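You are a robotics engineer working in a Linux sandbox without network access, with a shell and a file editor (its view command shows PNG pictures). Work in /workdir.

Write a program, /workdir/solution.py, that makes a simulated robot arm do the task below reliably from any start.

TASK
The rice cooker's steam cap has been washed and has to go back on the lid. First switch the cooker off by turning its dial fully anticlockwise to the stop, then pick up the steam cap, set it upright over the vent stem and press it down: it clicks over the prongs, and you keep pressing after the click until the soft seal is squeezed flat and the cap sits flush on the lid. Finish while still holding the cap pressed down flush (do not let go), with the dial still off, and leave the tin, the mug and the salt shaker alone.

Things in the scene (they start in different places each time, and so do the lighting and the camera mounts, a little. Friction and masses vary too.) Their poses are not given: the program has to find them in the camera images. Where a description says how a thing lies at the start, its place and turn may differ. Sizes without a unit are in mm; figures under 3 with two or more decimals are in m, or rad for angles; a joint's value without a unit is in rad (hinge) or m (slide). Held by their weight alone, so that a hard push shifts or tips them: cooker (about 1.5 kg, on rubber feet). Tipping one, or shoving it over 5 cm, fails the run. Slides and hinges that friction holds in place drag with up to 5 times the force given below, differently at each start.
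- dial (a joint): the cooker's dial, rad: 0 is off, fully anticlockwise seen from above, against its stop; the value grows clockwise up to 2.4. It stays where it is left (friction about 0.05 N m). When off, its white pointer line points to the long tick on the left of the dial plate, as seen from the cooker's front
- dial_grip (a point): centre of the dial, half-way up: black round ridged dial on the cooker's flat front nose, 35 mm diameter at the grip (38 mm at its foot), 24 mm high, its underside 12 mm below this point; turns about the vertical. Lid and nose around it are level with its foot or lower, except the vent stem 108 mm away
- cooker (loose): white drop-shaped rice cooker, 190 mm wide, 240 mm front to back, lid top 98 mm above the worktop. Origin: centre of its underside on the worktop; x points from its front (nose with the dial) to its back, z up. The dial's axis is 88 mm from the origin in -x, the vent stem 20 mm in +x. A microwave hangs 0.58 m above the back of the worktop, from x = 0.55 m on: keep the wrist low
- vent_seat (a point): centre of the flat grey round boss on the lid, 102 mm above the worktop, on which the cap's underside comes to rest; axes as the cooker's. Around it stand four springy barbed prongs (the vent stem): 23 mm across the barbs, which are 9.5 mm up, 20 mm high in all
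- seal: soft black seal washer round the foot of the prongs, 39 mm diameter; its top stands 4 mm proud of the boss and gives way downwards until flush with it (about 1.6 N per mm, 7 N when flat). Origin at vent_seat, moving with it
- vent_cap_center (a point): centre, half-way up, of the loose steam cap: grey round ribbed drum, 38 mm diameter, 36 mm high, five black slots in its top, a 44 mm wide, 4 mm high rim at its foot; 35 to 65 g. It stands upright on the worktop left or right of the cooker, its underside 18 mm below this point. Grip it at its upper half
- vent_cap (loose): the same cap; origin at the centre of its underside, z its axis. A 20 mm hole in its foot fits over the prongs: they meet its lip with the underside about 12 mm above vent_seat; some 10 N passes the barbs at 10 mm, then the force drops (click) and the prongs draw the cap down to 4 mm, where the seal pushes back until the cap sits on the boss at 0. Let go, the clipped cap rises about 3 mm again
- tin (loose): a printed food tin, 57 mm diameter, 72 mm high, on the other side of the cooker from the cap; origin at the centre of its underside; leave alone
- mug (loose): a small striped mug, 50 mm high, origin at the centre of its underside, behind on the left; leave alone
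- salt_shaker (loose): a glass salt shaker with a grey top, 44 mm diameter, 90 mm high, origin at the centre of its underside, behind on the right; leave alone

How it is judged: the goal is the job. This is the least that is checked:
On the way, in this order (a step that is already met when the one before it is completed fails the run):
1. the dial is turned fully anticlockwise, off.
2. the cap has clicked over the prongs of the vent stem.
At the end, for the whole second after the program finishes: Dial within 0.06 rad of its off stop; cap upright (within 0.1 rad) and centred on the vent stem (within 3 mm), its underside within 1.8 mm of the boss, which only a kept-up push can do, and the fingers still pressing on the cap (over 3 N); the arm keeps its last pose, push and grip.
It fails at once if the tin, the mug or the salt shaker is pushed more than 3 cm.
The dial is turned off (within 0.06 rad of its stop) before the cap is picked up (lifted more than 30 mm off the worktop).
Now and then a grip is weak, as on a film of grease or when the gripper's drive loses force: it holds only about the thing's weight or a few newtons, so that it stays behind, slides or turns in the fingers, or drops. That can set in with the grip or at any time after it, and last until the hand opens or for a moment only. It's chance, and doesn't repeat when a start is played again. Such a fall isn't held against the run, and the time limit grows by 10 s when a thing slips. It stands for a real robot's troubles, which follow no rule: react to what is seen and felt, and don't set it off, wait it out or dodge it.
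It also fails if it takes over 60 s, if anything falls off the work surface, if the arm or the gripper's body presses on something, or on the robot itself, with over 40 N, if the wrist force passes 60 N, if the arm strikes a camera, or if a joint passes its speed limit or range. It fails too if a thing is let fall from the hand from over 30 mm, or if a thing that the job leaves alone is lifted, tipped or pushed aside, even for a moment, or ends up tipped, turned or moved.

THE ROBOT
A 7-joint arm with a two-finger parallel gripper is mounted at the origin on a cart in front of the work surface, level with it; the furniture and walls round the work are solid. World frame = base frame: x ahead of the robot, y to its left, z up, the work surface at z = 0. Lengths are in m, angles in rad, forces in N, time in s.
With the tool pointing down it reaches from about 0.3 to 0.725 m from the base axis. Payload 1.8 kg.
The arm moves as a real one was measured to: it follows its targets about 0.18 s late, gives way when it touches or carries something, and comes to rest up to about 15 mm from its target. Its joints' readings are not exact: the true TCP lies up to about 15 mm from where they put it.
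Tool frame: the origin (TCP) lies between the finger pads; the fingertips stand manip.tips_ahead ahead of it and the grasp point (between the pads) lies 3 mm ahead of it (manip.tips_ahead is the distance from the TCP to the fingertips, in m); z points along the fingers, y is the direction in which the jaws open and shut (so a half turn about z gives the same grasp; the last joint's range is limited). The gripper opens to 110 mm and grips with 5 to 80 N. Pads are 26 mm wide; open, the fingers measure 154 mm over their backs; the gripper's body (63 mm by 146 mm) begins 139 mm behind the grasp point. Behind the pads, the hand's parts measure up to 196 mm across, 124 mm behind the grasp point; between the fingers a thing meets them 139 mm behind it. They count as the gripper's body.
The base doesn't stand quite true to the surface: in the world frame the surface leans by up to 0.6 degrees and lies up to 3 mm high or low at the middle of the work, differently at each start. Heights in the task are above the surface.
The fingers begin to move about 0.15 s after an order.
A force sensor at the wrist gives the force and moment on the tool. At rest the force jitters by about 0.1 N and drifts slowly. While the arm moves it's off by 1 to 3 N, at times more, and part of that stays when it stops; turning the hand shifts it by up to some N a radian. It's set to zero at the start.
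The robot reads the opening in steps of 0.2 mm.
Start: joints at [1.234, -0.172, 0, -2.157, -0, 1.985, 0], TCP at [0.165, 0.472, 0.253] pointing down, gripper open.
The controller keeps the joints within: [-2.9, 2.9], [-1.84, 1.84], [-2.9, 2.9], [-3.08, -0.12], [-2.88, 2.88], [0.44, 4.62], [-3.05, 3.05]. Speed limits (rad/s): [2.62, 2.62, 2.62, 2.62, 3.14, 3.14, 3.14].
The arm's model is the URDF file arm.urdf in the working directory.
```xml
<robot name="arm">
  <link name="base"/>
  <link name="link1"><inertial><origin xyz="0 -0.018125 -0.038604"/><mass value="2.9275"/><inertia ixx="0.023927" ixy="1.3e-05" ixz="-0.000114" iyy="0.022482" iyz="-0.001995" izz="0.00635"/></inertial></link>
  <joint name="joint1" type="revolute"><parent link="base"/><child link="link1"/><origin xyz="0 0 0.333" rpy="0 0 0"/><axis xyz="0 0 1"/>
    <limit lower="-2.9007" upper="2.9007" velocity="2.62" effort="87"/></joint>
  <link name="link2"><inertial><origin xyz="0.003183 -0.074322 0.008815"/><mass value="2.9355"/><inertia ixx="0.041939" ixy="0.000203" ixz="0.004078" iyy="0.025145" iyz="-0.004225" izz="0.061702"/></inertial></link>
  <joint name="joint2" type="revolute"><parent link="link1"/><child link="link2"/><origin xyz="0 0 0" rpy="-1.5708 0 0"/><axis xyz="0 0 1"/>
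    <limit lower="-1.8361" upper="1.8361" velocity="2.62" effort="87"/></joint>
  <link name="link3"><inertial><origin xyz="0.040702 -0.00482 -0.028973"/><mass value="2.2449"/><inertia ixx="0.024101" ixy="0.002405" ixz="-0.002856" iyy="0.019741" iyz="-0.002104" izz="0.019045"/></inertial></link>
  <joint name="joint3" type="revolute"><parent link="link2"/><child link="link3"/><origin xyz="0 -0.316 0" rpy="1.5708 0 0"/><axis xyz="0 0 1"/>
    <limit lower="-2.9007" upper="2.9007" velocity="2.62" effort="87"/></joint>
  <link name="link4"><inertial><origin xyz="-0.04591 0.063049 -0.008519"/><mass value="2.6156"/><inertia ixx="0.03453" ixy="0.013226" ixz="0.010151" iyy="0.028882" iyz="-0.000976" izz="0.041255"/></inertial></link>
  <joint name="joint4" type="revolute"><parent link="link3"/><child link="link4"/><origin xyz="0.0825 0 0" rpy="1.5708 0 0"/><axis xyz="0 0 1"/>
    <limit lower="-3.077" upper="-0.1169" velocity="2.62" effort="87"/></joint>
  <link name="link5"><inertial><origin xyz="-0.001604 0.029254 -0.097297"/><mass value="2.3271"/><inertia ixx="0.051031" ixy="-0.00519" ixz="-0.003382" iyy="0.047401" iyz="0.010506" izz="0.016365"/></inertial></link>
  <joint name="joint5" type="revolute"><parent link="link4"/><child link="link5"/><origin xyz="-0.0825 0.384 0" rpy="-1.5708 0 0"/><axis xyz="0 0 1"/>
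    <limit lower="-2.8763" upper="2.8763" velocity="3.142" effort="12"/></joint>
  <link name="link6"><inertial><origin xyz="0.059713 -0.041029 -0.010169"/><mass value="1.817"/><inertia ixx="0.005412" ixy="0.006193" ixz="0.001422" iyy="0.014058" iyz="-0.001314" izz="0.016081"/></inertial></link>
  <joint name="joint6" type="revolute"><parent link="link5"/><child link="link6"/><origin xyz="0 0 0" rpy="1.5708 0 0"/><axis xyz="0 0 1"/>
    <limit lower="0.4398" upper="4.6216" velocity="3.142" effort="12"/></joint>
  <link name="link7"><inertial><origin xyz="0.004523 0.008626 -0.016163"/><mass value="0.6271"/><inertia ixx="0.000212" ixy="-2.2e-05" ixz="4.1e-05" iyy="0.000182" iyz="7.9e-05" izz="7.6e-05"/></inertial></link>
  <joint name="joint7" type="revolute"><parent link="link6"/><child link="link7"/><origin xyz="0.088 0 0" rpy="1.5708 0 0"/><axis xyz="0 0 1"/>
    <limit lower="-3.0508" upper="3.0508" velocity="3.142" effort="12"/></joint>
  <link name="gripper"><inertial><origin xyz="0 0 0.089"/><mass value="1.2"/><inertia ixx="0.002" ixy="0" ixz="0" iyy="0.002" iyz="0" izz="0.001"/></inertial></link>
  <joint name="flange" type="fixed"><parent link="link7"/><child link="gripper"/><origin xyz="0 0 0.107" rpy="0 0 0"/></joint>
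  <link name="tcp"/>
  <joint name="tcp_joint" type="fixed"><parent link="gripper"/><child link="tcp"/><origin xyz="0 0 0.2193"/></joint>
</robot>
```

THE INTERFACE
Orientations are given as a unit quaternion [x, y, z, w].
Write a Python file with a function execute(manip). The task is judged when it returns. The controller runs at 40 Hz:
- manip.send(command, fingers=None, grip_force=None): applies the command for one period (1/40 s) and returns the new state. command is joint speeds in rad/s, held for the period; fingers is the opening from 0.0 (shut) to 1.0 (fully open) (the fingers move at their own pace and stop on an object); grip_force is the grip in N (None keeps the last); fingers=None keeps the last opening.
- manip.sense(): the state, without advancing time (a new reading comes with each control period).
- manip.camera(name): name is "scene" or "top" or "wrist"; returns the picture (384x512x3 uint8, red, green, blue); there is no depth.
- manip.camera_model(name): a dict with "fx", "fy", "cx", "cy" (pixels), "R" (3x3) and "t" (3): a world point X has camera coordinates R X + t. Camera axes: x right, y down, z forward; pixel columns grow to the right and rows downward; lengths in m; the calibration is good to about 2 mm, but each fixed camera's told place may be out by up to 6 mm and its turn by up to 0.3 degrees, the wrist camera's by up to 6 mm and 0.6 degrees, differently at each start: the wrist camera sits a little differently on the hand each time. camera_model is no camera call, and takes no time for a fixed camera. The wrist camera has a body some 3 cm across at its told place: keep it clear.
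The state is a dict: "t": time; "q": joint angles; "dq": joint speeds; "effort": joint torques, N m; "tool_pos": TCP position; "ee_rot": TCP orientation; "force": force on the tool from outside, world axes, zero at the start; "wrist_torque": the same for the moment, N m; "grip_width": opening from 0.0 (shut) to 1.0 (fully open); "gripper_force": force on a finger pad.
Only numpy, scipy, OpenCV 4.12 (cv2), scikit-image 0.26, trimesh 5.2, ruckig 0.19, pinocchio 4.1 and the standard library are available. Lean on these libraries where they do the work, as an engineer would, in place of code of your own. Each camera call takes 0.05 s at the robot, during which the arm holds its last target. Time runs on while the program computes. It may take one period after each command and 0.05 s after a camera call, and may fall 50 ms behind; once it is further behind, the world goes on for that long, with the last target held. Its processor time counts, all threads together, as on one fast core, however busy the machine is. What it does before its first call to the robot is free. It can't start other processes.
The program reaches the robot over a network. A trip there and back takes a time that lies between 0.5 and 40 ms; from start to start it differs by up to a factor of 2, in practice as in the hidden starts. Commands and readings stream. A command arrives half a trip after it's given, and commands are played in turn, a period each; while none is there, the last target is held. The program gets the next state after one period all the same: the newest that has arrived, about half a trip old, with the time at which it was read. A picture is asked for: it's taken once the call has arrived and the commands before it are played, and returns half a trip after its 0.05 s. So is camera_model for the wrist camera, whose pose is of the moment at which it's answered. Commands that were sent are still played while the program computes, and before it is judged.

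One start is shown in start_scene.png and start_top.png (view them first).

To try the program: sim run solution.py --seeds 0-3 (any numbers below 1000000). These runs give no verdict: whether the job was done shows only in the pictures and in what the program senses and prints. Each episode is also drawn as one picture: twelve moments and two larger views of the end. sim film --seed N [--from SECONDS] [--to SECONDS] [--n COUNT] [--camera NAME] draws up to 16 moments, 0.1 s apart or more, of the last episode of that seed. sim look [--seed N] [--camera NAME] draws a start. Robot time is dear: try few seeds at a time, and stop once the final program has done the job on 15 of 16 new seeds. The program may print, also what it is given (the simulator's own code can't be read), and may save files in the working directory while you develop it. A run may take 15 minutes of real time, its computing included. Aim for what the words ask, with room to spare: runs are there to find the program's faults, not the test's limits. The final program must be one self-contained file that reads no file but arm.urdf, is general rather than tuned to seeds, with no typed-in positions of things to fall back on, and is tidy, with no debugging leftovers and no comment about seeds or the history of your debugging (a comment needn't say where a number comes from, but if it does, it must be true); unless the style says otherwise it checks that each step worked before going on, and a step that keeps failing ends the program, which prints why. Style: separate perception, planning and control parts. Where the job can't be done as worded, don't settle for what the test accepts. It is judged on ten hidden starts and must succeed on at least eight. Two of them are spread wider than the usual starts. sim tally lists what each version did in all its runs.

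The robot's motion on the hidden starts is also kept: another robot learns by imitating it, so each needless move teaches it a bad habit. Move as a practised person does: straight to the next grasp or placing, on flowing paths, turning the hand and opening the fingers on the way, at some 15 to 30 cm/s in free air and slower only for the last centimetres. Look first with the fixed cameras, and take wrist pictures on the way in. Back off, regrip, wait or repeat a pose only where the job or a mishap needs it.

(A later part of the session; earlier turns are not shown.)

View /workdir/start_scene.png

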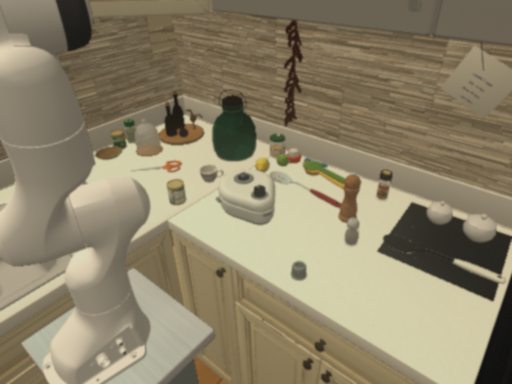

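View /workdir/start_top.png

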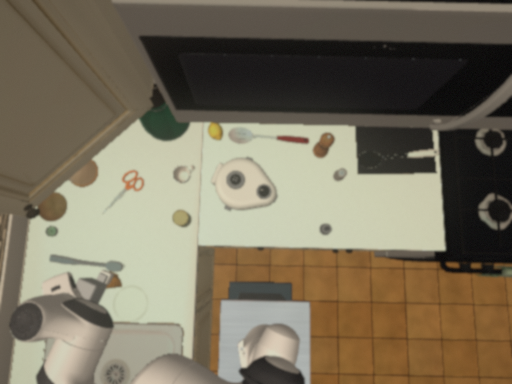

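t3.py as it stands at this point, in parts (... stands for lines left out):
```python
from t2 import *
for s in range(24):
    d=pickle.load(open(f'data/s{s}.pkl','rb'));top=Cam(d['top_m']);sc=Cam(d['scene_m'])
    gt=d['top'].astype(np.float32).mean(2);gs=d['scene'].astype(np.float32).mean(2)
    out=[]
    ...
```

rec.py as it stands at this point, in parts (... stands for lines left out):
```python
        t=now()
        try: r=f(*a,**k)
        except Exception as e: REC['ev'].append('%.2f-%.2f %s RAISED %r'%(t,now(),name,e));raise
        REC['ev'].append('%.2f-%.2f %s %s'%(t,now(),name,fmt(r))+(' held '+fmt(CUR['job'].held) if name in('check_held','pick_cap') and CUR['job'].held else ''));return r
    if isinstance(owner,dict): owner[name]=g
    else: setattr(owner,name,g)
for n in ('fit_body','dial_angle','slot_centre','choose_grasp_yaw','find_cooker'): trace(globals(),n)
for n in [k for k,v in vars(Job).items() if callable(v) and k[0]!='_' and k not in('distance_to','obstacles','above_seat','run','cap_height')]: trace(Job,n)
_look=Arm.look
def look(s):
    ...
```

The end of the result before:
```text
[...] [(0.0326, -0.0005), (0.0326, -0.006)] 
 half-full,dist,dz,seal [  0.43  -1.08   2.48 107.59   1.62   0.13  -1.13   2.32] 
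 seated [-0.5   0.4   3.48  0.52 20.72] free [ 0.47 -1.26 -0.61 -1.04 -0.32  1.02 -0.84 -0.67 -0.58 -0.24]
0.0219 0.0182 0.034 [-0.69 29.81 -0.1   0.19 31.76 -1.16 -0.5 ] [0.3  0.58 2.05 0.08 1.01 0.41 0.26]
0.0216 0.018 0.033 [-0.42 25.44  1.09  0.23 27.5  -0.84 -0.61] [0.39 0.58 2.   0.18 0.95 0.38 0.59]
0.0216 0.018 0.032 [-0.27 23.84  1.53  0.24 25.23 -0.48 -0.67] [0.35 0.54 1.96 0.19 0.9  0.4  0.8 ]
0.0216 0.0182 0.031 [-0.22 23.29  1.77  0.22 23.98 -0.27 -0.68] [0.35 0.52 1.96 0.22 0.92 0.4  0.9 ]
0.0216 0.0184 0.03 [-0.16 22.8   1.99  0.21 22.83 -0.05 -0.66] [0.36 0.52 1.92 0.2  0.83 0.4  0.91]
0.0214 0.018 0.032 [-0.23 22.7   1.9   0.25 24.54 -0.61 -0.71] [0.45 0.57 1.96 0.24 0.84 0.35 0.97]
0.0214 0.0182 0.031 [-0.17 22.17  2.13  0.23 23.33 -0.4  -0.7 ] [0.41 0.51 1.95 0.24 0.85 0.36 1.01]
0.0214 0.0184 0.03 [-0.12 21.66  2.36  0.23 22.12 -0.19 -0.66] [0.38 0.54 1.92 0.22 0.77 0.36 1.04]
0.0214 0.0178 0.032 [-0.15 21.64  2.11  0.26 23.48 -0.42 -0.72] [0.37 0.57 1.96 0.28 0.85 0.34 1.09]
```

```bash
cd /workdir; cat > t9.py <<'E'
from t5 import *
np.set_printoptions(precision=2,suppress=True,linewidth=200)
L=[]
for s in (1,4,5):
    R=pickle.load(open(f'data/r{s}.pkl','rb'));v=View(R['final_scene'],R['scene']);T=Kinematics().frame(R['final_s']['q'])
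    im=cv2.resize(v.image,None,fx=5,fy=5,interpolation=cv2.INTER_CUBIC)
    for z,r in((-.408,.044),(-.2193,.044),(.028,.033)):
        for p in v.project(Body(np.array([0,0,z]),UP).moved(T).points([(r,0)])):cv2.circle(im,np.int32(p*5+2),1,(255,0,0),-1)
    c=np.int32(v.project(T.translation)*5);L.append(im[0:1050,c[0]-300:c[0]+300])
cv2.imwrite('w.png',np.hstack(L)[...,::-1])
for s in range(9):
    R=pickle.load(open(f'data/r{s}.pkl','rb'));l=[l for l in R['ev'] if 'turn_to' in l][0];a,b=map(float,l.split()[0].split('-'))
    m=np.array([-x[0]['wrist_torque'][2] for x in R['log'] if a<x[0]['t']<b+.2]);print(s,m[::6],m[-12:],max(np.linalg.norm(x[0]['force']) for x in R['log'] if a-.4<x[0]['t']<b+.2).round(1))
E
python t9.py
```

View /workdir/w.png

```text
0 [0.02 0.1  0.16 0.16 0.15 0.15 0.13 0.14 0.13 0.13 0.13 0.38] [0.13 0.13 0.14 0.15 0.14 0.23 0.33 0.38 0.45 0.48 0.47 0.01] 4.1
1 [ 0.02  0.1   0.19  0.2   0.2   0.17  0.19  0.19  0.19  0.18  0.18  0.28 -0.01] [ 0.19  0.19  0.19  0.19  0.19  0.28  0.38  0.41  0.48  0.47  0.48 -0.01] 3.8
2 [-0.01  0.04  0.19  0.2   0.18  0.18  0.19  0.19  0.19  0.18  0.19  0.19  0.2   0.51] [ 0.2   0.18  0.18  0.2   0.24  0.33  0.39  0.43  0.5   0.51  0.49 -0.01] 3.1
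3 [0.02 0.09 0.14 0.16 0.16 0.15 0.16 0.15 0.14 0.14 0.15 0.14 0.15 0.14 0.42] [ 0.15  0.14  0.14  0.14  0.14  0.2   0.3   0.37  0.42  0.43  0.41 -0.01] 3.3
4 [-0.    0.05  0.19  0.2   0.2   0.18  0.2   0.19  0.19  0.18  0.18  0.19  0.18  0.18  0.39] [ 0.18  0.18  0.17  0.2   0.18  0.28  0.35  0.39  0.45  0.46  0.46 -0.01] 3.7
5 [0.05 0.12 0.28 0.27 0.26 0.26 0.25 0.25 0.24 0.25 0.25 0.25 0.42] [ 0.26  0.25  0.25  0.25  0.33  0.38  0.42  0.46  0.42  0.4   0.41 -0.  ] 4.2
6 [-0.02  0.05  0.2   0.2   0.2   0.18  0.2   0.21  0.21  0.21  0.21  0.4 ] [ 0.22  0.21  0.22  0.22  0.22  0.33  0.38  0.4   0.46  0.48  0.46 -0.02] 2.9
7 [0.   0.1  0.11 0.11 0.11 0.11 0.1  0.1  0.1  0.09 0.1  0.42] [0.1  0.09 0.1  0.1  0.1  0.19 0.28 0.34 0.42 0.41 0.42 0.01] 2.7
8 [0.03 0.09 0.09 0.08 0.07 0.08 0.08 0.07 0.07 0.07 0.09 0.42] [0.08 0.07 0.09 0.08 0.09 0.18 0.3  0.34 0.42 0.41 0.41 0.03] 5.4
```

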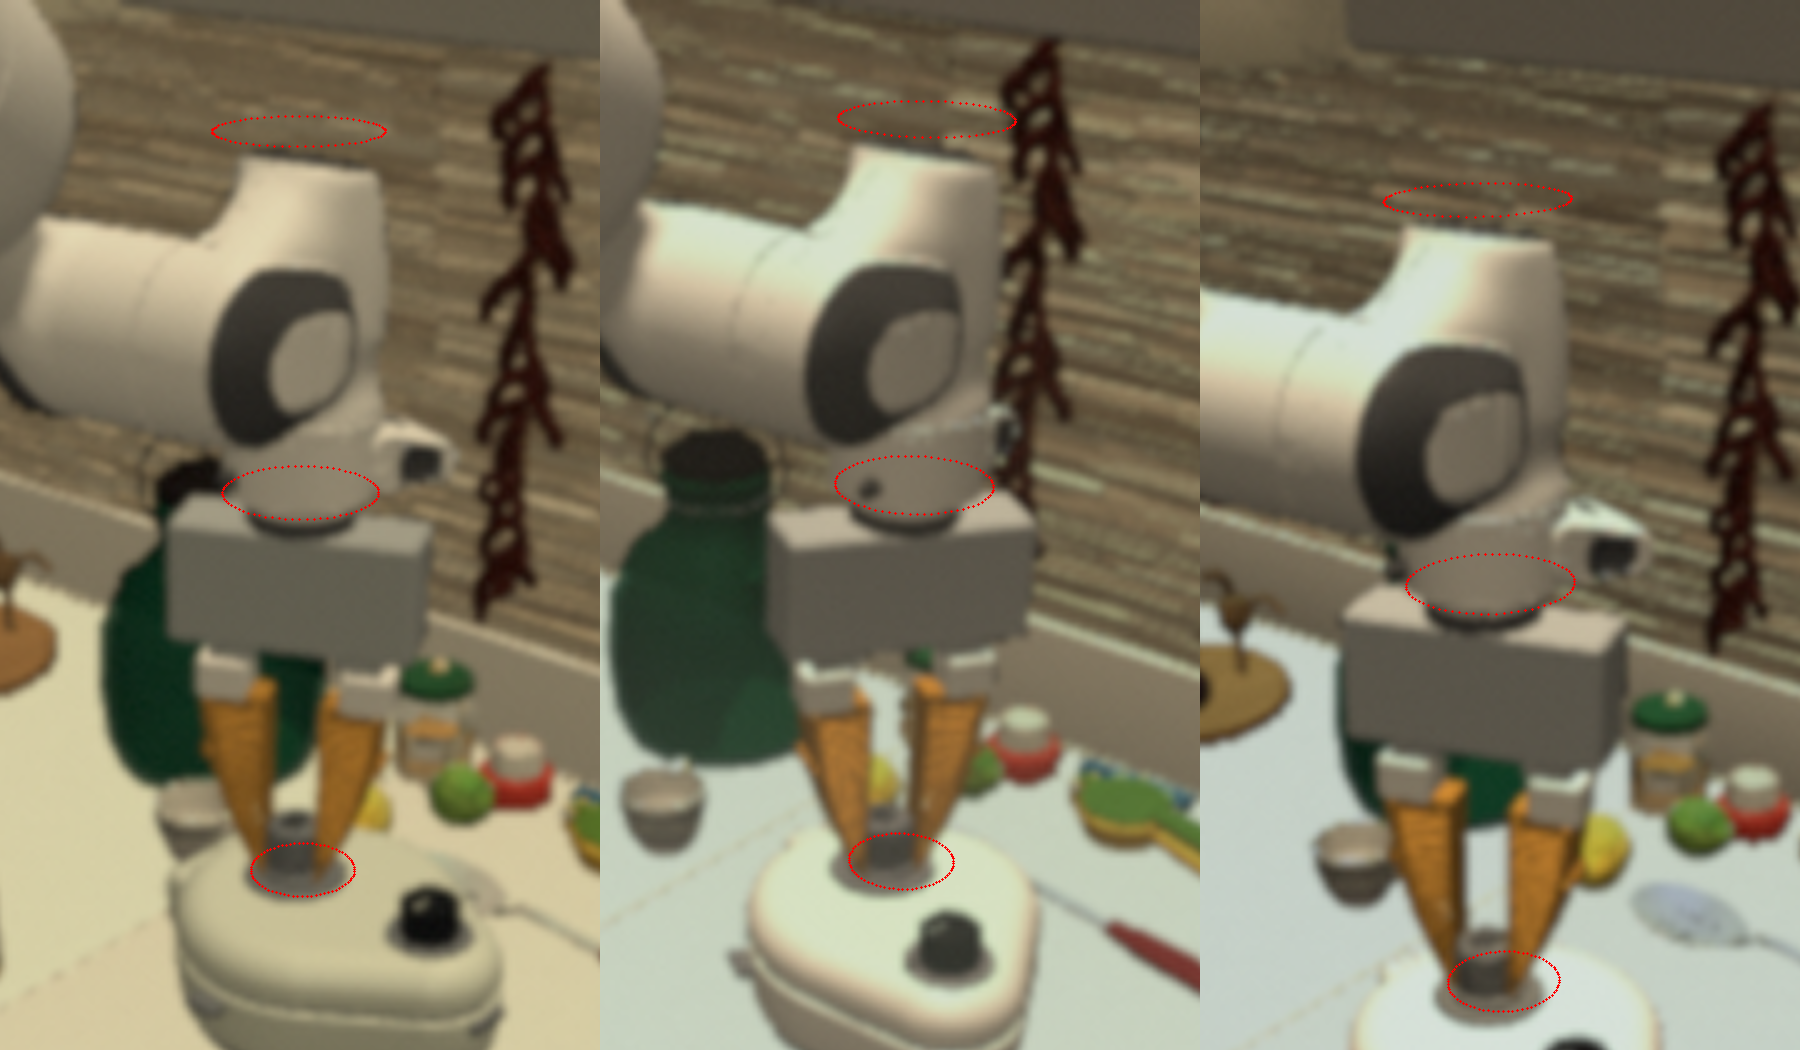

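```bash
cd /workdir; cp solution.py v1.py; cat > ed.py <<'E'
s=open('v1.py').read()
def rep(a,b):
    global s
    assert s.count(a)==1,a
    s=s.replace(a,b)
def between(a,b,new):
    global s
    i=s.index(a);j=s.index(b,i) if b else len(s);s=s[:i]+new+s[j:]
rep('''BOSS_SHAPE = [(0.0330, 0.0)]
CAP_SHAPE = [(0.0219, 0.0), (0.0219, 0.004), (0.0182, 0.034)]
''','''BOSS_SHAPE = [(0.0331, -0.0015)]
CAP_SHAPE = [(0.0216, 0.0), (0.0216, 0.004), (0.0180, 0.0325)]  # convex outline
CAP_PROFILE = [(0.0216, 0.0), (0.0216, 0.004), (0.0188, 0.004), (0.0183, 0.032), (0.0160, CAP_HEIGHT)]
SLOT_PITCH = 0.005
''')
rep('''def wrap(angle):''','''class Mishap(StepFailed):
    """The cap is not where it should be, and the job can go on once it is found."""


def wrap(angle):''')
rep('''    def points(self, shape):
        ring = RING @ plane_basis(self.axis)
        return np.vstack([self.at(height) + radius * ring for radius, height in shape])
''','''    def points(self, shape):
        ring = RING @ plane_basis(self.axis)
        return np.vstack([self.at(height) + radius * ring for radius, height in shape])

    @property
    def lean(self):
        return np.arccos(np.clip(self.axis[2], -1, 1))
''')
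rep('''    cv2.fillConvexPoly(template, cv2.convexHull(np.int32((pixels - low) * 16)), 255, cv2.LINE_AA, 4)
''','''    rings = np.int32((pixels - low) * 16).reshape(len(shape), -1, 2)
    for i in range(max(len(shape) - 1, 1)):
        cv2.fillConvexPoly(template, cv2.convexHull(np.vstack(rings[i:i + 2])), 255, cv2.LINE_AA, 4)
''')
between('def slot_centre','def dial_angle','''def slot_centre(view, cap):
    """Centre of the striped pattern of slots in the cap's top, or None if it isn't there."""
    centre, grid = cap.at(CAP_HEIGHT), FACE_GRID @ plane_basis(cap.axis)
    for _ in range(4):
        values = view.sample(view.project(centre + grid))
        darkness = np.clip(0.85 - values / max(np.percentile(values, 70), 1.0), 0, 0.3)
        if np.mean(darkness > 0.05) < 0.05:
            return None
        centre = centre + darkness @ grid / darkness.sum()
    return centre if abs(darkness @ STRIPES).max() > 0.45 * darkness.sum() else None


def locate_held_cap(view, guess):
    """Pose of the cap in the fingers from its outline and its slots, or None if it isn't there."""
    _, cap = match_silhouette(view, CAP_SHAPE, guess, 12)
    cap, support = fit_body(view, CAP_SHAPE, cap, lean=0.05)
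    top = slot_centre(view, cap)
    if top is None or support < 0.35:
        return None
    cap, support = fit_body(view, CAP_SHAPE, Body(cap.foot, unit(top - cap.foot)), reaches=(2,))
    return cap if support > 0.35 else None


def axial_slide(view, cap):
    """How far the cap has moved up its axis, by the parallax of its slots; None if they aren't seen."""
    top = slot_centre(view, cap)
    if top is None:
        return None
    expected, raised, seen = view.project(np.array([cap.at(CAP_HEIGHT), cap.at(CAP_HEIGHT + 0.005), top]))
    return 0.005 * (seen - expected) @ (raised - expected) / np.sum((raised - expected) ** 2)


def resting_poses(spot):
    """The ways in which the cap can rest on a spot: upright, upside down, or on its side."""
    yield Body(spot, UP)
    yield Body(spot + CAP_HEIGHT * UP, -UP)
    for direction in unit_circle(36):
        axis = unit(np.array([*direction, -0.1]))
        yield Body(spot + CAP_RIM_RADIUS * UP - CAP_HEIGHT / 2 * axis, axis)


def search_for_cap(view, dial, vent):
    """The cap, however it lies on the worktop or on the lid, or None if it isn't in the picture."""
    small = cv2.resize(relative_brightness(view, 81), None, fx=0.5, fy=0.5, interpolation=cv2.INTER_AREA)
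    colour = np.float32(view.image[::2, ::2]) + 1
    colour /= np.median(colour, axis=(0, 1))
    grey = (small < 0.8) & (colour.max(axis=2) < 1.5 * colour.min(axis=2)) & (view.blocked[::2, ::2] == 0)
    depth = cv2.distanceTransform(cv2.morphologyEx(np.uint8(grey), cv2.MORPH_CLOSE, np.ones((3, 3))), cv2.DIST_L2, 3)
    best_score, best = 0.87, None
    for row, column in peak_local_max(depth, min_distance=8, threshold_abs=5, num_peaks=6):
        pixel = 2.0 * np.array([column, row])
        spot = view.on_plane(pixel, dial + CAP_HEIGHT / 2 * UP)
        if min(np.linalg.norm((spot - knob)[:2]) for knob in (dial, vent)) < 0.028:
            continue
        if not over_cooker(spot, dial, vent):
            spot = view.on_plane(pixel, dial + (CAP_HEIGHT / 2 - LID_HEIGHT) * UP)
        for pose in resting_poses(spot - CAP_HEIGHT / 2 * UP):
            score, cap = match_silhouette(view, CAP_PROFILE, pose, 8)
            if score > 0.7 and cap.lean < 0.1:
                score = score + 0.2 if slot_centre(view, cap) is not None else 0.0
            if score > best_score:
                best_score, best = score, cap
    return best


def over_cooker(point, dial, vent):
    return any(np.linalg.norm(point[:2] - centre) < radius - 0.01 for centre, radius in cooker_discs(dial, vent))


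def cooker_discs(dial, vent):
    """Centres and radii of discs that cover the cooker seen from above."""
    return [(vent[:2] + share * (dial - vent)[:2], 0.105 - 0.066 * share) for share in (0, 0.33, 0.66, 1)]


''')
rep('''FACE_GRID = disc_grid(0.0155, 0.0005)
''','''FACE_GRID = disc_grid(0.0155, 0.0005)
STRIPES = np.exp(2j * np.pi / SLOT_PITCH * FACE_GRID @ RING[:36].T)
''')
rep('from scipy.spatial.transform import Rotation\n','from skimage.feature import peak_local_max\n')
rep('values.max() < 1.5 * ground','values.max() < 1.25 * ground')
rep('''def relative_brightness(view):''','''def relative_brightness(view, size=25):''')
rep('''    return view.grey / np.maximum(cv2.morphologyEx(view.grey, cv2.MORPH_CLOSE, np.ones((25, 25), np.uint8)), 1)''',
'''    return view.grey / np.maximum(cv2.morphologyEx(view.grey, cv2.MORPH_CLOSE, np.ones((size, size), np.uint8)), 1)''')
rep('''def find_clutter(top):''','''def find_new_spots(top, before):
    """Places where the top picture has a cap-sized dark spot that wasn't there before."""
    centres, areas = dark_spots(top)
    darkening = cv2.blur(relative_brightness(before) - relative_brightness(top), (7, 7))
    new = (top.sample(centres, darkening) > 0.15) & (areas < 200)
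    return top.on_plane(centres[new][np.argsort(abs(areas[new] - 105))], CAP_HEIGHT / 2 * UP) * [1, 1, 0]


def find_clutter(top):''')
rep('''CRUISE_HEIGHT = 0.165  # TCP: the fingertips clear the cooker, the wrist stays under the microwave
''','''CRUISE_HEIGHT = 0.165  # TCP above the worktop: the fingertips clear the cooker
CEILING = 0.176  # the highest TCP that keeps the wrist under the microwave
MICROWAVE_FROM = 0.49  # the TCP's x at which the wrist comes under it
''')
between('class Obstacles:','    @staticmethod\n    def box_gaps','''class Obstacles:
    """Points (x, y, top) of the cooker and of the clutter around a place for the cap."""
    # Balls (x, y, z, radius) in the tool frame that cover fingers, gripper body, camera and wrist.
    HAND = np.array([[0, y, z, radius] for side in (-1, 1) for y, z, radius in (
        (side * 0.036, -0.01, 0.016), (side * 0.044, -0.06, 0.02), (side * 0.065, -0.12, 0.035),
        (side * 0.04, -0.17, 0.045))] + [[0.07, 0, -0.2, 0.03], [0, 0, -0.25, 0.07], [0, 0, -0.33, 0.1]])

    def __init__(self, clutter, cap, dial, vent, reach=0.25):
        distance = np.linalg.norm(clutter - cap[:2], axis=1)
        clutter = clutter[(distance > 0.036) & (distance < reach)]
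        clutter = clutter[np.linalg.norm(clutter - vent[:2], axis=1) > 0.11]
        self.clutter = clutter[np.linalg.norm(clutter - dial[:2], axis=1) > 0.05]
        ring = unit_circle(36)
        cooker = np.vstack([centre + radius * ring for centre, radius in cooker_discs(dial, vent)])
        knobs = np.vstack([place[:2] + 0.02 * ring[::3] for place in (dial, vent)])
        groups = [(self.clutter, CLUTTER_TOP), (cooker, LID_HEIGHT), (knobs, COOKER_TOP)]
        self.points = np.vstack([np.column_stack([xy, np.full(len(xy), top)]) for xy, top in groups])

''')
rep('''def choose_grasp_yaw(obstacles, cap, opening, yaw_now):''','''    def hand_gap(self, pose):
        """Room round the whole hand, however it leans. The back of the worktop counts as occupied."""
        frame = tool_frame(pose)
        centres, radii = self.HAND[:, :3] @ frame.rotation.T + frame.translation, self.HAND[:, 3]
        offsets = centres[:, None] - self.points
        offsets[..., 2] = np.maximum(offsets[..., 2], 0)
        to_back = max(0.58, pose[X] + 0.02) + 0.1 - centres[:, X]
        return (np.minimum(np.linalg.norm(offsets, axis=2).min(axis=1), to_back) - radii).min()


def choose_grasp_yaw(obstacles, cap, opening, yaw_now):''')
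rep('''        return self.box_gaps(self.clutter, pose, [0.032, 0.098]).min(initial=1.0)


''','''        return self.box_gaps(self.clutter, pose, [0.032, 0.098]).min(initial=1.0)

''')
rep('''        pose = np.array([cap[X], cap[Y], 0.0, yaw, 0.0])''','''        pose = np.array([*cap[:2], cap[Z] + TIPS_AHEAD, yaw, 0.0])''')
rep('''# ======================================================================================
# Control
''','''def plan_turnover(kinematics, obstacles, cap, place, pose_now, q_now):
    """Leaning grasp and release poses that give a fallen cap a quarter turn towards upright."""
    def travel(start, goal, q):
        """Joint angles after flying from over one pose to over the next and going down, or None."""
        above = [np.array([*pose[:2], CRUISE_HEIGHT, *pose[3:]]) for pose in (start, goal)]
        for pose in np.vstack([np.linspace(start, above[0], 3), np.linspace(*above, 10), np.linspace(above[1], goal, 3)]):
            q, before = kinematics.solve(pose, q), q
            if not kinematics.comfortable(q) or abs(q - before).max() > 0.7:
                return None
        return q

    def options(poses):
        gaps = np.array([obstacles.hand_gap(pose) for pose in poses])
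        return [(min(gap, 0.04), pose) for gap, pose in zip(gaps, poses) if gap > 0.003]

    lying = cap.lean < 2.5
    grip = cap.at(0.030) + 0.009 * UP if lying else cap.at(0.002)
    headings = [bearing(cap.axis)] if lying else np.arange(0, 2 * np.pi, np.pi / 4)
    grasps = options([np.array([*grip, pose_now[YAW] + wrap(heading + flip - pose_now[YAW]), sign * lean])
                      for heading in headings for flip, sign in ((0, 1), (np.pi, -1)) for lean in (0.85, 0.6)])
    plans = []
    for grasp_gap, grasp in grasps:
        quarter = np.sign(grasp[PITCH]) * (cap.lean if lying else np.pi / 2)
        releases = options([np.array([*place[:2], place[Z] + 0.03, grasp[YAW] + turn, grasp[PITCH] - quarter])
                            for turn in np.linspace(-np.pi, np.pi, 13)])
        plans += [(abs(release[YAW] - grasp[YAW]) + abs(grasp[YAW] - pose_now[YAW]) + 4 * abs(release[PITCH])
                   - 100 * (grasp_gap + release_gap), grasp, release) for release_gap, release in releases]
    for _, grasp, release in sorted(plans, key=lambda plan: plan[0]):
        q = travel(pose_now, grasp, q_now)
        if q is not None and travel(grasp, release, q) is not None:
            return grasp, release
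    raise StepFailed("the cap has fallen over where the hand has no room to stand it up")


# ======================================================================================
# Control
''')
rep('''    def solve(self, pose, seed, rounds=3):''','''    def comfortable(self, q):
        """Well inside the joint ranges, and short of the straight-wrist singularity."""
        inside = (q > self.model.lowerPositionLimit + 0.15) & (q < self.model.upperPositionLimit - 0.15)
        return inside.all() and q[5] < 2.9

    def solve(self, pose, seed, rounds=3):''')
rep('DELAY = 0.10','DELAY = 0.11')
rep('MAX_COMMAND = 2.2\n    MAX_FORCE = 70.0','MAX_COMMAND = 2.2\n    MAX_FORCE = 40.0')
rep('''        self.fingers = self.grip_force = None
''','''        self.blend, self.restarted = np.zeros(7), False
        self.fingers = self.grip_force = None
        self.load = 0.0
''')
between('    def halt(self):','    def set_fingers','''    def restart(self, pose):
        """Drop the path for a fixed pose; the joint targets blend over to it."""
        self.path, self.restarted = Path(pose), True

    def brake(self):
        """Come to rest a little further along the path."""
        self.restart(self.path.at(self.soon))

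    def settle(self):
        """Stop straining against a contact: stay where the tool is."""
        pose = self.path.at(self.state["t"])
        pose[XYZ] = self.position
        pose[YAW] += wrap(bearing(self.frame.rotation[:, 1]) + np.pi / 2 - pose[YAW])
        self.restart(pose)
        self.touching, self.push = False, np.zeros(3)

''')
rep('''        command = (self.feedforward() + self.GAIN * error + self.trim - self.target) / PERIOD
''','''        change = self.feedforward() + self.GAIN * error + self.trim - self.target
        self.blend = 0.75 * (change if self.restarted else self.blend)
        self.restarted = False
        command = (change - self.blend) / PERIOD
''')
rep('''        if np.linalg.norm(self.force) > self.MAX_FORCE:
''','''        self.load += 0.4 * (np.linalg.norm(self.force) - self.load)
        if self.load > self.MAX_FORCE:
''')
between('APPROACH_OPENING = 0.066',None,open('job.txt').read())
open('solution.py','w').write(s)
E
cat > job.txt <<'E'
APPROACH_OPENING = 0.066
DIAL_GRIP_FORCE = 30.0
CAP_GRIP_FORCE = 45.0
# Heights of the TCP above the thing's underside
DIAL_GRIP_HEIGHT = 0.005 + TIPS_AHEAD
DIAL_HOVER = DIAL_HEIGHT + 0.014 + TIPS_AHEAD
CAP_GRIP_HEIGHT = 0.006 + TIPS_AHEAD
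CAP_HOVER = CAP_HEIGHT + 0.018 + TIPS_AHEAD
# Heights of the cap's underside above the seat
CARRY_HEIGHT = STEM_HEIGHT + 0.012
LIP_HEIGHT = 0.012
SEATED_WITHIN = 0.004  # well below the barbs, from where the press force squeezes the seal flat
STOP_MOMENT = 0.34  # above the dial's drag, below what twists the cooker
PRESS_FORCE = 18.0
TRIES = 4


class Job:
    """The steps of the job. Places are kept in the frame of the arm's joint readings."""

    def __init__(self, manip):
        kinematics = Kinematics()
        self.manip = manip
        self.first_top, scene = self.fixed_view("top"), self.fixed_view("scene")
        self.dial, self.vent = find_cooker(self.first_top)
        self.cap_places = find_caps(self.first_top, scene, self.dial, self.vent)
        self.clutter = find_clutter(self.first_top)
        self.arm = Arm(manip, kinematics)
        self.surveyed_dial = self.dial
        self.heading = bearing(self.vent - self.dial)
        self.home = None  # a free place on the worktop: where the cap stood
        self.held = None  # the cap's pose in the tool frame

    def run(self):
        self.switch_off()
        self.home = self.cap_places[0] + self.offset
        place = self.home
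        for tries_left in reversed(range(TRIES + 1)):
            try:
                if self.on_stem(place):
                    self.regrip_on_stem()
                else:
                    self.pick_cap(place)
                    self.carry_cap()
                    self.lower_onto_stem()
                return self.press_cap()
            except Mishap as mishap:
                if not tries_left:
                    raise
                print(f"Recovering: {mishap}.")
                place = self.recover_cap()

    # ---- shared moves

    @property
    def offset(self):
        """From the fixed cameras' frame to that of the joint readings."""
        return self.dial - self.surveyed_dial

    @property
    def cruise_height(self):
        return CRUISE_HEIGHT + self.offset[Z]

    def fixed_view(self, name):
        return View(self.manip.camera(name), self.manip.camera_model(name))

    def distance_to(self, point):
        return np.linalg.norm((self.arm.position - point[:3])[:2])

    def obstacles(self, place, **extent):
        return Obstacles(self.clutter + self.offset[:2], place, self.dial, self.vent, **extent)

    def fly_to(self, pose):
        """Rise to cruising height and cross to above a pose."""
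        arm = self.arm
        rise = arm.move([Z], self.cruise_height)
        arm.run(arm.move(XY + [YAW, PITCH], pose[XY + [YAW, PITCH]], start=rise.end - 0.25, speed=0.25).end - 0.15)

    def grasp(self, position, width, force):
        """Line up, go down and shut the fingers; True if they stop on something of about this width."""
        arm = self.arm
        error = np.linalg.norm((arm.path.goal[:3] - position)[:2])
        align = arm.move(XY, position[:2])
        descent = arm.move([Z], position[Z], start=align.end - 0.15 if error > 0.008 else 0.0, speed=0.12)
        rest = arm.force
        if arm.run(descent.end - 0.2, lambda: (arm.force - rest)[Z] > 9):
            arm.settle()
            return False
        arm.set_fingers(0.0, force)
        arm.run(arm.clock + 0.25)
        arm.run(arm.clock + 0.8, lambda: arm.opening < width - 0.008
                or arm.opening < width + 0.003 and arm.state["gripper_force"] > 0.6 * force)
        return abs(arm.opening - width) < 0.008

    def release(self, width):
        arm = self.arm
        arm.set_fingers(APPROACH_OPENING)
        arm.run(arm.clock + 1.0, lambda: arm.opening > width)
        self.held = None

    # ---- the dial

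    def look_at_cooker(self, search):
        """Update the dial's and the vent's places; returns the dial's angle if it can be read."""
        view, _ = self.arm.look()
        dial = locate_upright(view, DIAL_SHAPE, self.dial, search)
        if dial is None:
            return None
        self.vent, self.dial = self.vent + dial - self.dial, dial
        vent = locate_upright(view, BOSS_SHAPE, self.vent, 0)
        if vent is not None:
            self.vent, self.heading = vent, bearing(vent - dial)
        return dial_angle(view, dial, self.heading)

    def read_dial(self, search):
        for _ in range(TRIES):
            angle = self.look_at_cooker(search)
            if angle is not None:
                return angle
            self.arm.run(self.arm.clock + 0.2)
        raise StepFailed("the dial and its pointer are not in the wrist picture")

    def reach_dial(self):
        """Fly in to just above the dial; returns its angle."""
        arm = self.arm
        arm.set_fingers(APPROACH_OPENING)
        travel = arm.move(XY, self.dial[:2])
        arm.move([YAW], bearing(self.dial) - 0.3, duration=0.8 * travel.duration)
        in_the_open = np.clip((MICROWAVE_FROM - arm.position[X]) / travel.change[X], 0.3, 0.85)
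        arm.move([Z], CRUISE_HEIGHT + 0.004, duration=in_the_open * travel.duration)
        arm.run(travel.end, lambda: self.distance_to(self.dial) < 0.14)
        seen = self.look_at_cooker(45) is not None
        if seen:
            arm.move(XYZ, self.dial + DIAL_HOVER * UP, duration=0.5)
        arm.run(travel.end - 0.2)
        return self.read_dial(15 if seen else 45)

    def turn_to_stop(self, angle):
        """Turn briskly to just short of off, then creep on; True if the stop was felt."""
        arm = self.arm
        arm.touching = True
        start, room = arm.path.goal[YAW], arm.reference[6] + 2.95
        sweep = arm.move([YAW], start + np.clip(angle - 0.17, 0.0, room - 0.35), speed=0.27)
        creep = arm.move([YAW], arm.path.goal[YAW] + 0.35, start=sweep.end - 0.35, speed=0.05)
        rest = arm.twist

        def at_stop():
            near = arm.path.at(arm.clock)[YAW] > start + angle - 0.1
            return rest - arm.twist > STOP_MOMENT * (1 if near else 2)

        arm.run(arm.soon)
        rest = arm.twist if abs(arm.twist) < abs(rest) else rest
        felt = arm.run(creep.end, at_stop)
        arm.settle()
        return felt

    def switch_off(self):
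        arm = self.arm
        angle = self.reach_dial()
        for _ in range(TRIES):
            if not self.grasp(self.dial + DIAL_GRIP_HEIGHT * UP, DIAL_DIAMETER, DIAL_GRIP_FORCE):
                self.release(DIAL_DIAMETER + 0.015)
                arm.run(arm.move([Z], self.dial[Z] + DIAL_HOVER).end)
                angle = self.read_dial(30)
                continue
            felt = self.turn_to_stop(angle)
            arm.set_fingers(APPROACH_OPENING)
            arm.run(arm.clock + 2 * PERIOD)
            angle = self.read_dial(0)
            if angle < (0.04 if felt else 0.02):
                return self.release(DIAL_DIAMETER)
            print(f"Recovering: the dial is still {angle:.2f} rad from off.")
            self.release(DIAL_DIAMETER + 0.015)
            unwound = bearing(self.dial) + WRIST_TURN_LIMIT - angle
            arm.run(arm.move([YAW], min(arm.path.goal[YAW], unwound)).end - 0.15)
        raise StepFailed("the dial will not turn to off")

    # ---- picking the cap up

    def look_at_cap(self, guess, search=30):
        view, _ = self.arm.look()
        foot = locate_upright(view, CAP_SHAPE, guess, search)
        return foot if foot is not None and slot_centre(view, Body(foot, UP)) is not None else None

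    def reach_cap(self, cap):
        """Arc over to just above the standing cap; returns its place as seen on the way."""
        arm = self.arm
        obstacles = self.obstacles(cap)
        yaw = choose_grasp_yaw(obstacles, cap, APPROACH_OPENING, arm.path.goal[YAW])
        if self.distance_to(cap) < 0.02 and abs(yaw - arm.path.goal[YAW]) < 0.3:
            arm.run(arm.move(XYZ + [YAW, PITCH], [*(cap + CAP_HOVER * UP), yaw, 0.0]).end - 0.2)
            return cap
        rise = arm.move([Z], max(self.cruise_height, min(cap[Z] + CAP_HOVER, CEILING + self.offset[Z])))
        travel = arm.move(XY + [YAW, PITCH], [*cap[:2], yaw, 0.0], start=rise.end - 0.3)
        descent = arm.move([Z], min(cap[Z] + CAP_HOVER, arm.path.goal[Z]), start=max(travel.end - 0.9, rise.end), speed=0.2)
        delay_until_clear(arm.path, descent, travel.end, lambda pose: obstacles.finger_gap(pose, APPROACH_OPENING))
        arm.run(max(travel.end - 0.5, travel.start))
        seen = self.look_at_cap(cap)
        if seen is not None:
            cap = seen
            arm.move(XY, cap[:2], duration=0.4)
        else:
            descent.start = max(descent.start, travel.end) if descent.start > arm.soon else descent.start
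        arm.run(max(travel.end - 0.1, descent.end - (0.3 if seen is not None else 0.7)))
        return cap

    def pick_cap(self, place):
        arm = self.arm
        cap = self.look_at_cap(self.reach_cap(place))
        if cap is None:
            raise Mishap("the cap is not standing where it was expected")
        if not self.grasp(cap + CAP_GRIP_HEIGHT * UP, CAP_DIAMETER, CAP_GRIP_FORCE):
            raise Mishap("the fingers did not shut on the cap")
        if cap[Z] < LID_HEIGHT / 2:
            self.home = cap
        self.held = Body(cap, UP).moved(arm.frame.inverse())
        self.held.foot[Y] = 0.0

    # ---- carrying it

    def hand_empty(self):
        return self.arm.opening < CAP_DIAMETER - 0.012

    def carry(self, until, stop=lambda: False):
        self.arm.run(until, lambda: self.hand_empty() or stop())
        if self.hand_empty():
            raise Mishap("the cap has slipped out of the fingers")

    def placing_pose(self, foot):
        """The tool pose, at its present heading, that holds the cap upright with its underside here."""
        lean = np.arctan2(self.held.axis[X], -self.held.axis[Z])
        pose = np.array([0, 0, 0, self.arm.path.goal[YAW], -lean if abs(lean) > 0.04 else 0.0])
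        pose[XYZ] = foot - tool_frame(pose).rotation @ self.held.foot
        return pose

    def hover_pose(self):
        pose = self.placing_pose(self.vent + CARRY_HEIGHT * UP)
        if pose[X] > MICROWAVE_FROM:
            pose[Z] = min(pose[Z], CEILING + self.offset[Z])
        return pose

    def measure_held_cap(self, view, tool):
        expected = self.held.moved(tool)
        cap = locate_held_cap(view, expected)
        if cap is None:
            slide = axial_slide(view, expected)
            if slide is None:
                raise Mishap("the cap is no longer upright between the fingers")
            cap = Body(expected.at(slide), expected.axis)
        self.held = cap.moved(tool.inverse())

    def look_at_vent(self, search):
        """Update the vent's place, and the cap's in the hand if it has moved; True if the vent is seen."""
        view, tool = self.arm.look()
        slide = axial_slide(view, self.held.moved(tool))
        if slide is None or abs(slide) > 0.002:
            self.measure_held_cap(view, tool)
        view.block(self.held.moved(tool).points(CAP_SHAPE))
        vent = locate_upright(view, BOSS_SHAPE, self.vent, search)
        if vent is not None:
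            self.vent = vent
        return vent is not None

    def carry_cap(self):
        """Lift the cap, check the grip, and arc over to just above the stem."""
        arm = self.arm
        obstacles = self.obstacles(arm.position)
        hover, gripped = self.hover_pose(), self.held
        rise = arm.move([Z], hover[Z], speed=0.25)
        travel = arm.move(XY, hover[XY], start=rise.start + 0.3)
        delay_until_clear(arm.path, travel, rise.end,
                          lambda pose: obstacles.finger_gap(pose, CAP_DIAMETER, CAP_GRIP_HEIGHT))
        self.carry(rise.start + 0.25)
        self.measure_held_cap(*arm.look())
        if self.held.foot[Z] - gripped.foot[Z] > 0.006 or self.held.axis @ gripped.axis < np.cos(0.12):
            raise Mishap("the cap is slipping in the fingers")
        self.carry(travel.end - 0.55)
        self.look_at_vent(20)
        arm.move(XYZ + [PITCH], self.hover_pose()[XYZ + [PITCH]], duration=0.4)
        self.carry(arm.path.end - 0.2)

    # ---- pressing it on

    def lower_onto_stem(self):
        """Line the cap up with the stem and go down until the prongs meet its lip."""
        arm = self.arm
        for _ in range(TRIES):
            seen = self.look_at_vent(0) or self.look_at_vent(25)
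            seated = self.placing_pose(self.vent)
            if seen and np.linalg.norm((seated - arm.path.goal)[XY + [PITCH]] * [1, 1, 0.1]) < 0.007:
                align = arm.move(XY + [PITCH], seated[XY + [PITCH]])
                descent = arm.move([Z], seated[Z] + LIP_HEIGHT / 2, start=align.start + 0.05, speed=0.035)
                self.carry(descent.start + 0.1)
                self.rest_force = arm.force
                self.carry(descent.end, lambda: self.felt() > 2.5)
                if arm.position[Z] - seated[Z] > LIP_HEIGHT + 0.005:  # on top of the prongs: a nudge may centre it
                    self.carry(descent.end, lambda: self.felt() > 6)
                if arm.position[Z] - seated[Z] < LIP_HEIGHT + 0.005:
                    return
                print("Recovering: the cap has landed on top of the prongs.")
                arm.settle()
            self.carry(arm.move(XYZ + [PITCH], self.hover_pose()[XYZ + [PITCH]], speed=0.1).end)
        raise StepFailed("the cap will not go over the prongs")

    def felt(self):
        """The upward force on the tool since it was last free."""
        return (self.arm.force - self.rest_force)[Z]

    def press_cap(self):
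        """Push through the click until the cap stands still under the full force, and check its height."""
        arm = self.arm
        arm.restart(arm.path.goal)
        arm.touching = True
        push, steady, deadline = 4.0, 0, arm.clock + 3.5
        while steady < 6:
            if arm.clock > deadline or self.hand_empty():
                raise Mishap("the cap does not take the push")
            sinking = arm.velocity[Z] < -0.015  # ease off through the click, for a soft landing
            rate = -12.0 if sinking and push > 10 else min(5 * (PRESS_FORCE + 0.5 - self.felt()), 18.0)
            push = np.clip(push + rate * PERIOD, 0.0, PRESS_FORCE + 8)
            arm.push = -push * UP
            arm.path.base[Z] = arm.position[Z]
            arm.step()
            steady = steady + 1 if not sinking and self.felt() > PRESS_FORCE - 2 else 0
        view, tool = arm.look()
        cap = self.held.moved(tool)
        slide = axial_slide(view, cap)
        if slide is None or self.held.foot[Z] - slide < TIPS_AHEAD + 0.002:
            raise Mishap("the fingers have slid down the cap")
        height = cap.at(slide)[Z] - self.vent[Z]
        if abs(height) > SEATED_WITHIN:
            raise Mishap(f"the cap has stopped {1000 * height:.0f} mm above its seat")
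        print(f"Done: dial off, cap seated and held down with {self.felt():.0f} N.")

    # ---- after a mishap

    def on_stem(self, place):
        return np.linalg.norm((place - self.vent)[:2]) < 0.008

    def regrip_on_stem(self):
        """Grip the cap where it sits on the prongs, clipped or not."""
        arm = self.arm
        if self.distance_to(self.vent) > 0.012:
            self.fly_to(np.array([*self.vent, arm.path.goal[YAW], 0.0]))
        view, _ = arm.look()
        vent = locate_upright(view, BOSS_SHAPE, self.vent, 0)
        self.vent = self.vent if vent is None else vent
        cap = Body(self.vent + LIP_HEIGHT * UP, UP)
        arm.move([PITCH], 0.0)
        if not self.grasp(cap.at(CAP_GRIP_HEIGHT), CAP_DIAMETER, CAP_GRIP_FORCE):
            raise Mishap("the fingers did not shut on the cap")
        view, tool = arm.look()
        slide = axial_slide(view, cap)
        if slide is None:
            raise Mishap("the cap is not upright on the stem")
        self.held = Body(cap.at(slide + 0.002), UP).moved(tool.inverse())
        self.rest_force = arm.force

    def set_down(self, pose):
        """Lower what is held at a pose until it touches, let go, and lift the fingers clear."""
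        arm = self.arm
        if self.distance_to(pose) > 0.05 or abs(pose - arm.path.goal)[[YAW, PITCH]].max() > 0.3:
            self.fly_to(pose)
        approach = arm.move(XYZ + [PITCH], (pose + [0, 0, 0.012, 0, 0])[XYZ + [PITCH]], speed=0.18)
        creep = arm.move([Z], pose[Z] - 0.012, start=approach.end - 0.15, speed=0.03)
        arm.run(approach.end - 0.3, self.hand_empty)
        self.rest_force = arm.force
        arm.run(creep.end, lambda: self.hand_empty() or self.felt() > 4)
        arm.settle()
        self.release(CAP_DIAMETER + 0.012)

    def see_cap(self):
        view, _ = self.arm.look()
        if slot_centre(view, Body(self.vent + LIP_HEIGHT / 2 * UP, UP)) is not None:
            return Body(self.vent, UP)
        return search_for_cap(view, self.dial, self.vent)

    def find_cap(self):
        """Look for the cap from here, then from higher up, then wherever the top camera sees a change."""
        arm = self.arm
        cap = self.see_cap()
        if cap is not None and cap.lean < 0.1 and self.distance_to(cap.foot) < 0.02:
            return cap
        self.fly_to(np.array([*arm.path.goal[:4], 0.0]))
        cap = self.follow_cap()
        if cap is not None:
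            return cap
        side = -1 if arm.position[Y] > 0 else 1
        here = arm.path.goal
        self.fly_to(np.array([0.33, -0.3 * side, 0.0, np.clip(here[YAW], -1.2, 1.2), 0.0]))
        places = [*find_new_spots(self.fixed_view("top"), self.first_top)[:3], *self.cap_places[1:2], here[:3] * [1, 1, 0]]
        for place in places:
            self.fly_to(np.array([*(place + self.offset), np.clip(arm.path.goal[YAW], -1.2, 1.2), 0.0]))
            cap = self.follow_cap()
            if cap is not None:
                return cap
        raise StepFailed("the cap cannot be found")

    def follow_cap(self):
        """The cap's pose once it has stopped rolling, or None if it is out of sight."""
        arm = self.arm
        cap = self.see_cap()
        for _ in range(2 * TRIES):
            if cap is None or cap.lean < 0.1:
                break
            middle = cap.at(CAP_HEIGHT / 2)
            self.fly_to(np.array([*middle, arm.path.goal[YAW], 0.0]))
            arm.run(arm.clock + 0.25)
            cap = self.see_cap()
            if cap is not None and np.linalg.norm(cap.at(CAP_HEIGHT / 2) - middle) < 0.004:
                break
        return cap

    def turn_over(self, cap):
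        """Take the fallen cap with the hand leaning one way and put it down leaning the other."""
        arm = self.arm
        obstacles = self.obstacles(self.home, reach=0.6)
        grasp, release = plan_turnover(arm.kinematics, obstacles, cap, self.home, arm.path.goal, arm.reference)
        self.fly_to(grasp)
        arm.run(arm.move([Z], min(grasp[Z] + 0.055, arm.path.goal[Z]), speed=0.2).end - 0.1)
        score, seen = match_silhouette(arm.look()[0], CAP_PROFILE, cap, 25)
        shift = seen.foot - cap.foot if score > 0.7 else np.zeros(3)
        if self.grasp(grasp[XYZ] + shift, CAP_DIAMETER + 0.002, CAP_GRIP_FORCE):
            self.set_down(release)
        else:
            self.release(CAP_DIAMETER + 0.012)

    def recover_cap(self):
        """Get the cap standing upright and the hand open; returns where the cap stands."""
        arm = self.arm
        at_stem = arm.touching or self.distance_to(self.vent) < 0.012 and arm.position[Z] < self.vent[Z] + 0.05
        arm.settle() if arm.touching else arm.brake()
        if self.held is not None and not self.hand_empty() and not at_stem:
            self.set_down(self.placing_pose(self.home))
        self.release(APPROACH_OPENING - 0.005)
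        for _ in range(TRIES):
            cap = self.find_cap()
            if cap.lean < 0.1:
                return cap.foot
            self.turn_over(cap)
        raise StepFailed("the cap will not stand upright")


def execute(manip):
    try:
        Job(manip).run()
    except StepFailed as reason:
        print(f"Stopped: {reason}.")
E
python ed.py; python - <<'E'
s=open('/workdir/solution.py').read()
s=s.replace('''    @property
    def force(self):''','''    @property
    def velocity(self):
        return self.kinematics.jacobian(np.array(self.state["q"]), self.kinematics.tcp)[:3] @ self.state["dq"]

    @property
    def force(self):''')
s=s.replace('''        self.held = None  # the cap's pose in the tool frame
''','''        self.held = None  # the cap's pose in the tool frame
        self.rest_force = np.zeros(3)
''')
s=s.replace('''        rest = arm.twist

        def at_stop''','''        arm.run(sweep.start - PERIOD)
        rest = arm.twist

        def at_stop''').replace('''        arm.run(arm.soon)
        rest = arm.twist if abs(arm.twist) < abs(rest) else rest
''','')
open('/workdir/solution.py','w').write(s)
E
sed -i "s/'above_seat','run','cap_height'/'run','felt','hand_empty','carry','placing_pose','hover_pose','fixed_view','on_stem'/; s/in('check_held','pick_cap')/in('measure_held_cap','pick_cap','regrip_on_stem')/; s/'slot_centre','choose/'axial_slide','plan_turnover','find_new_spots','choose/" rec.py
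cat > t10.py <<'E'
from t5 import *
import solution as S,time
np.set_printoptions(precision=2,suppress=True,linewidth=200)
g=lambda l:np.array(l.split('[')[1].split(']')[0].split(),float)/1e3
for s in range(24):
    d=pickle.load(open(f'data/s{s}.pkl','rb'));top=View(d['top'],d['top_m']);sc=View(d['scene'],d['scene_m'])
    D,V=find_cooker(top);C=find_caps(top,sc,D,V);print(s,[(c[:2],round(match_silhouette(top,CAP_SHAPE,Body(c,UP),2)[0],3),round(match_silhouette(sc,CAP_SHAPE,Body(c,UP),5)[0],3)) for c in C])
for s in range(9):
    R,V=views(s);ev=[l for l in R['ev'] if 'fit_body' in l];dial,vent=g(ev[4]),g(ev[5]);o=[]
    for v,T in V[:5]:
        t=time.process_time();c=search_for_cap(v,dial,vent);o.append((None if c is None else (c.foot,round(float(c.lean),2)),round(time.process_time()-t,2),slot_centre(v,Body(vent+.006*UP,UP)) is not None))
    print(s,o)
E
python t10.py
```

```text
0 [(array([ 0.58, -0.17]), 0.946, 0.961), (array([ 0.6 , -0.29]), 0.919, 0.863)]
1 [(array([ 0.47, -0.4 ]), 0.957, 0.945), (array([ 0.62, -0.27]), 0.936, 0.859)]
2 [(array([ 0.55, -0.31]), 0.951, 0.958), (array([ 0.66, -0.28]), 0.94, 0.742)]
3 [(array([ 0.47, -0.29]), 0.956, 0.95), (array([ 0.63, -0.25]), 0.937, 0.753)]
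4 [(array([ 0.48, -0.2 ]), 0.963, 0.957), (array([ 0.62, -0.27]), 0.923, 0.839)]
5 [(array([0.36, 0.39]), 0.965, 0.494), (array([ 0.64, -0.28]), 0.928, 0.839)]
6 [(array([0.4, 0.4]), 0.963, 0.926), (array([ 0.57, -0.26]), 0.936, 0.828)]
7 [(array([ 0.47, -0.22]), 0.956, 0.954), (array([ 0.6 , -0.29]), 0.885, 0.876)]
8 [(array([0.48, 0.32]), 0.956, 0.938), (array([ 0.63, -0.25]), 0.93, 0.72)]
9 [(array([0.53, 0.35]), 0.958, 0.94), (array([ 0.66, -0.28]), 0.925, 0.765)]
10 [(array([ 0.4 , -0.25]), 0.964, 0.965), (array([ 0.61, -0.29]), 0.903, 0.869)]
11 [(array([0.36, 0.4 ]), 0.951, 0.534), (array([ 0.58, -0.27]), 0.925, 0.842)]
12 [(array([ 0.52, -0.2 ]), 0.957, 0.954), (array([ 0.66, -0.28]), 0.929, 0.806)]
13 [(array([ 0.52, -0.16]), 0.955, 0.961), (array([ 0.63, -0.27]), 0.93, 0.847)]
14 [(array([0.38, 0.4 ]), 0.956, 0.802), (array([ 0.61, -0.24]), 0.93, 0.879)]
15 [(array([0.41, 0.33]), 0.964, 0.947)]
16 [(array([ 0.48, -0.32]), 0.955, 0.938), (array([ 0.64, -0.27]), 0.933, 0.667)]
17 [(array([0.47, 0.31]), 0.963, 0.949)]
18 [(array([0.47, 0.33]), 0.953, 0.945), (array([ 0.59, -0.26]), 0.948, 0.868)]
19 [(array([0.44, 0.44]), 0.968, 0.952), (array([ 0.63, -0.28]), 0.928, 0.856)]
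20 [(array([0.4 , 0.38]), 0.959, 0.929), (array([ 0.58, -0.3 ]), 0.926, 0.742)]
21 [(array([0.5 , 0.33]), 0.967, 0.957), (array([ 0.64, -0.25]), 0.93, 0.721)]
22 [(array([0.54, 0.34]), 0.955, 0.955), (array([ 0.57, -0.28]), 0.937, 0.887)]
23 [(array([ 0.5 , -0.26]), 0.944, 0.957), (array([ 0.62, -0.27]), 0.933, 0.809)]
0 [(None, 0.26, False), ((array([ 0.59, -0.18,  0.01]), 0.0), 0.33, False), ((array([ 0.59, -0.17,  0.01]), 0.0), 0.9, False), ((array([ 0.59, -0.18,  0.01]), 0.0), 0.95, False), ((array([ 0.59, -0.18,  0.01]), 0.0), 1.08, False)]
1 [(None, 0.05, False), (None, 0.57, False), (None, 0.05, False), (None, 1.1, False), ((array([ 0.47, -0.42,  0.01]), 0.0), 0.33, False)]
2 [(None, 0.48, False), (None, 0.49, False), (None, 0.31, False), ((array([ 0.55, -0.32,  0.  ]), 0.0), 1.03, False), ((array([ 0.54, -0.32,  0.  ]), 0.0), 0.65, False)]
3 [(None, 0.4, False), ((array([ 0.48, -0.3 ,  0.  ]), 0.0), 0.8, False), (None, 0.57, False), (None, 0.87, False), ((array([ 0.47, -0.29,  0.  ]), 0.0), 1.11, False)]
4 [(None, 0.51, False), ((array([ 0.5 , -0.22,  0.01]), 0.0), 0.3, False), (None, 0.3, False), ((array([ 0.5 , -0.22,  0.01]), 0.0), 0.87, False), ((array([ 0.49, -0.21,  0.01]), 0.0), 0.85, False)]
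5 [(None, 0.41, False), (None, 0.31, False), (None, 0.05, False), ((array([0.36, 0.4 , 0.  ]), 0.0), 0.67, False), ((array([0.37, 0.4 , 0.  ]), 0.0), 0.56, False)]
6 [((array([0.4 , 0.4 , 0.01]), 0.0), 0.67, False), (None, 0.29, False), (None, 0.51, False), ((array([0.41, 0.4 , 0.01]), 0.0), 0.91, False), ((array([0.41, 0.41, 0.01]), 0.0), 0.34, False)]
7 [(None, 0.48, False), ((array([ 0.49, -0.23,  0.01]), 0.0), 0.78, False), ((array([ 0.49, -0.23,  0.01]), 0.0), 0.31, False), (None, 0.96, False), ((array([ 0.48, -0.23,  0.01]), 0.0), 1.15, False)]
8 [(None, 0.23, False), (None, 0.3, False), (None, 0.59, False), (None, 0.55, False), ((array([0.49, 0.33, 0.01]), 0.0), 0.57, False)]
```

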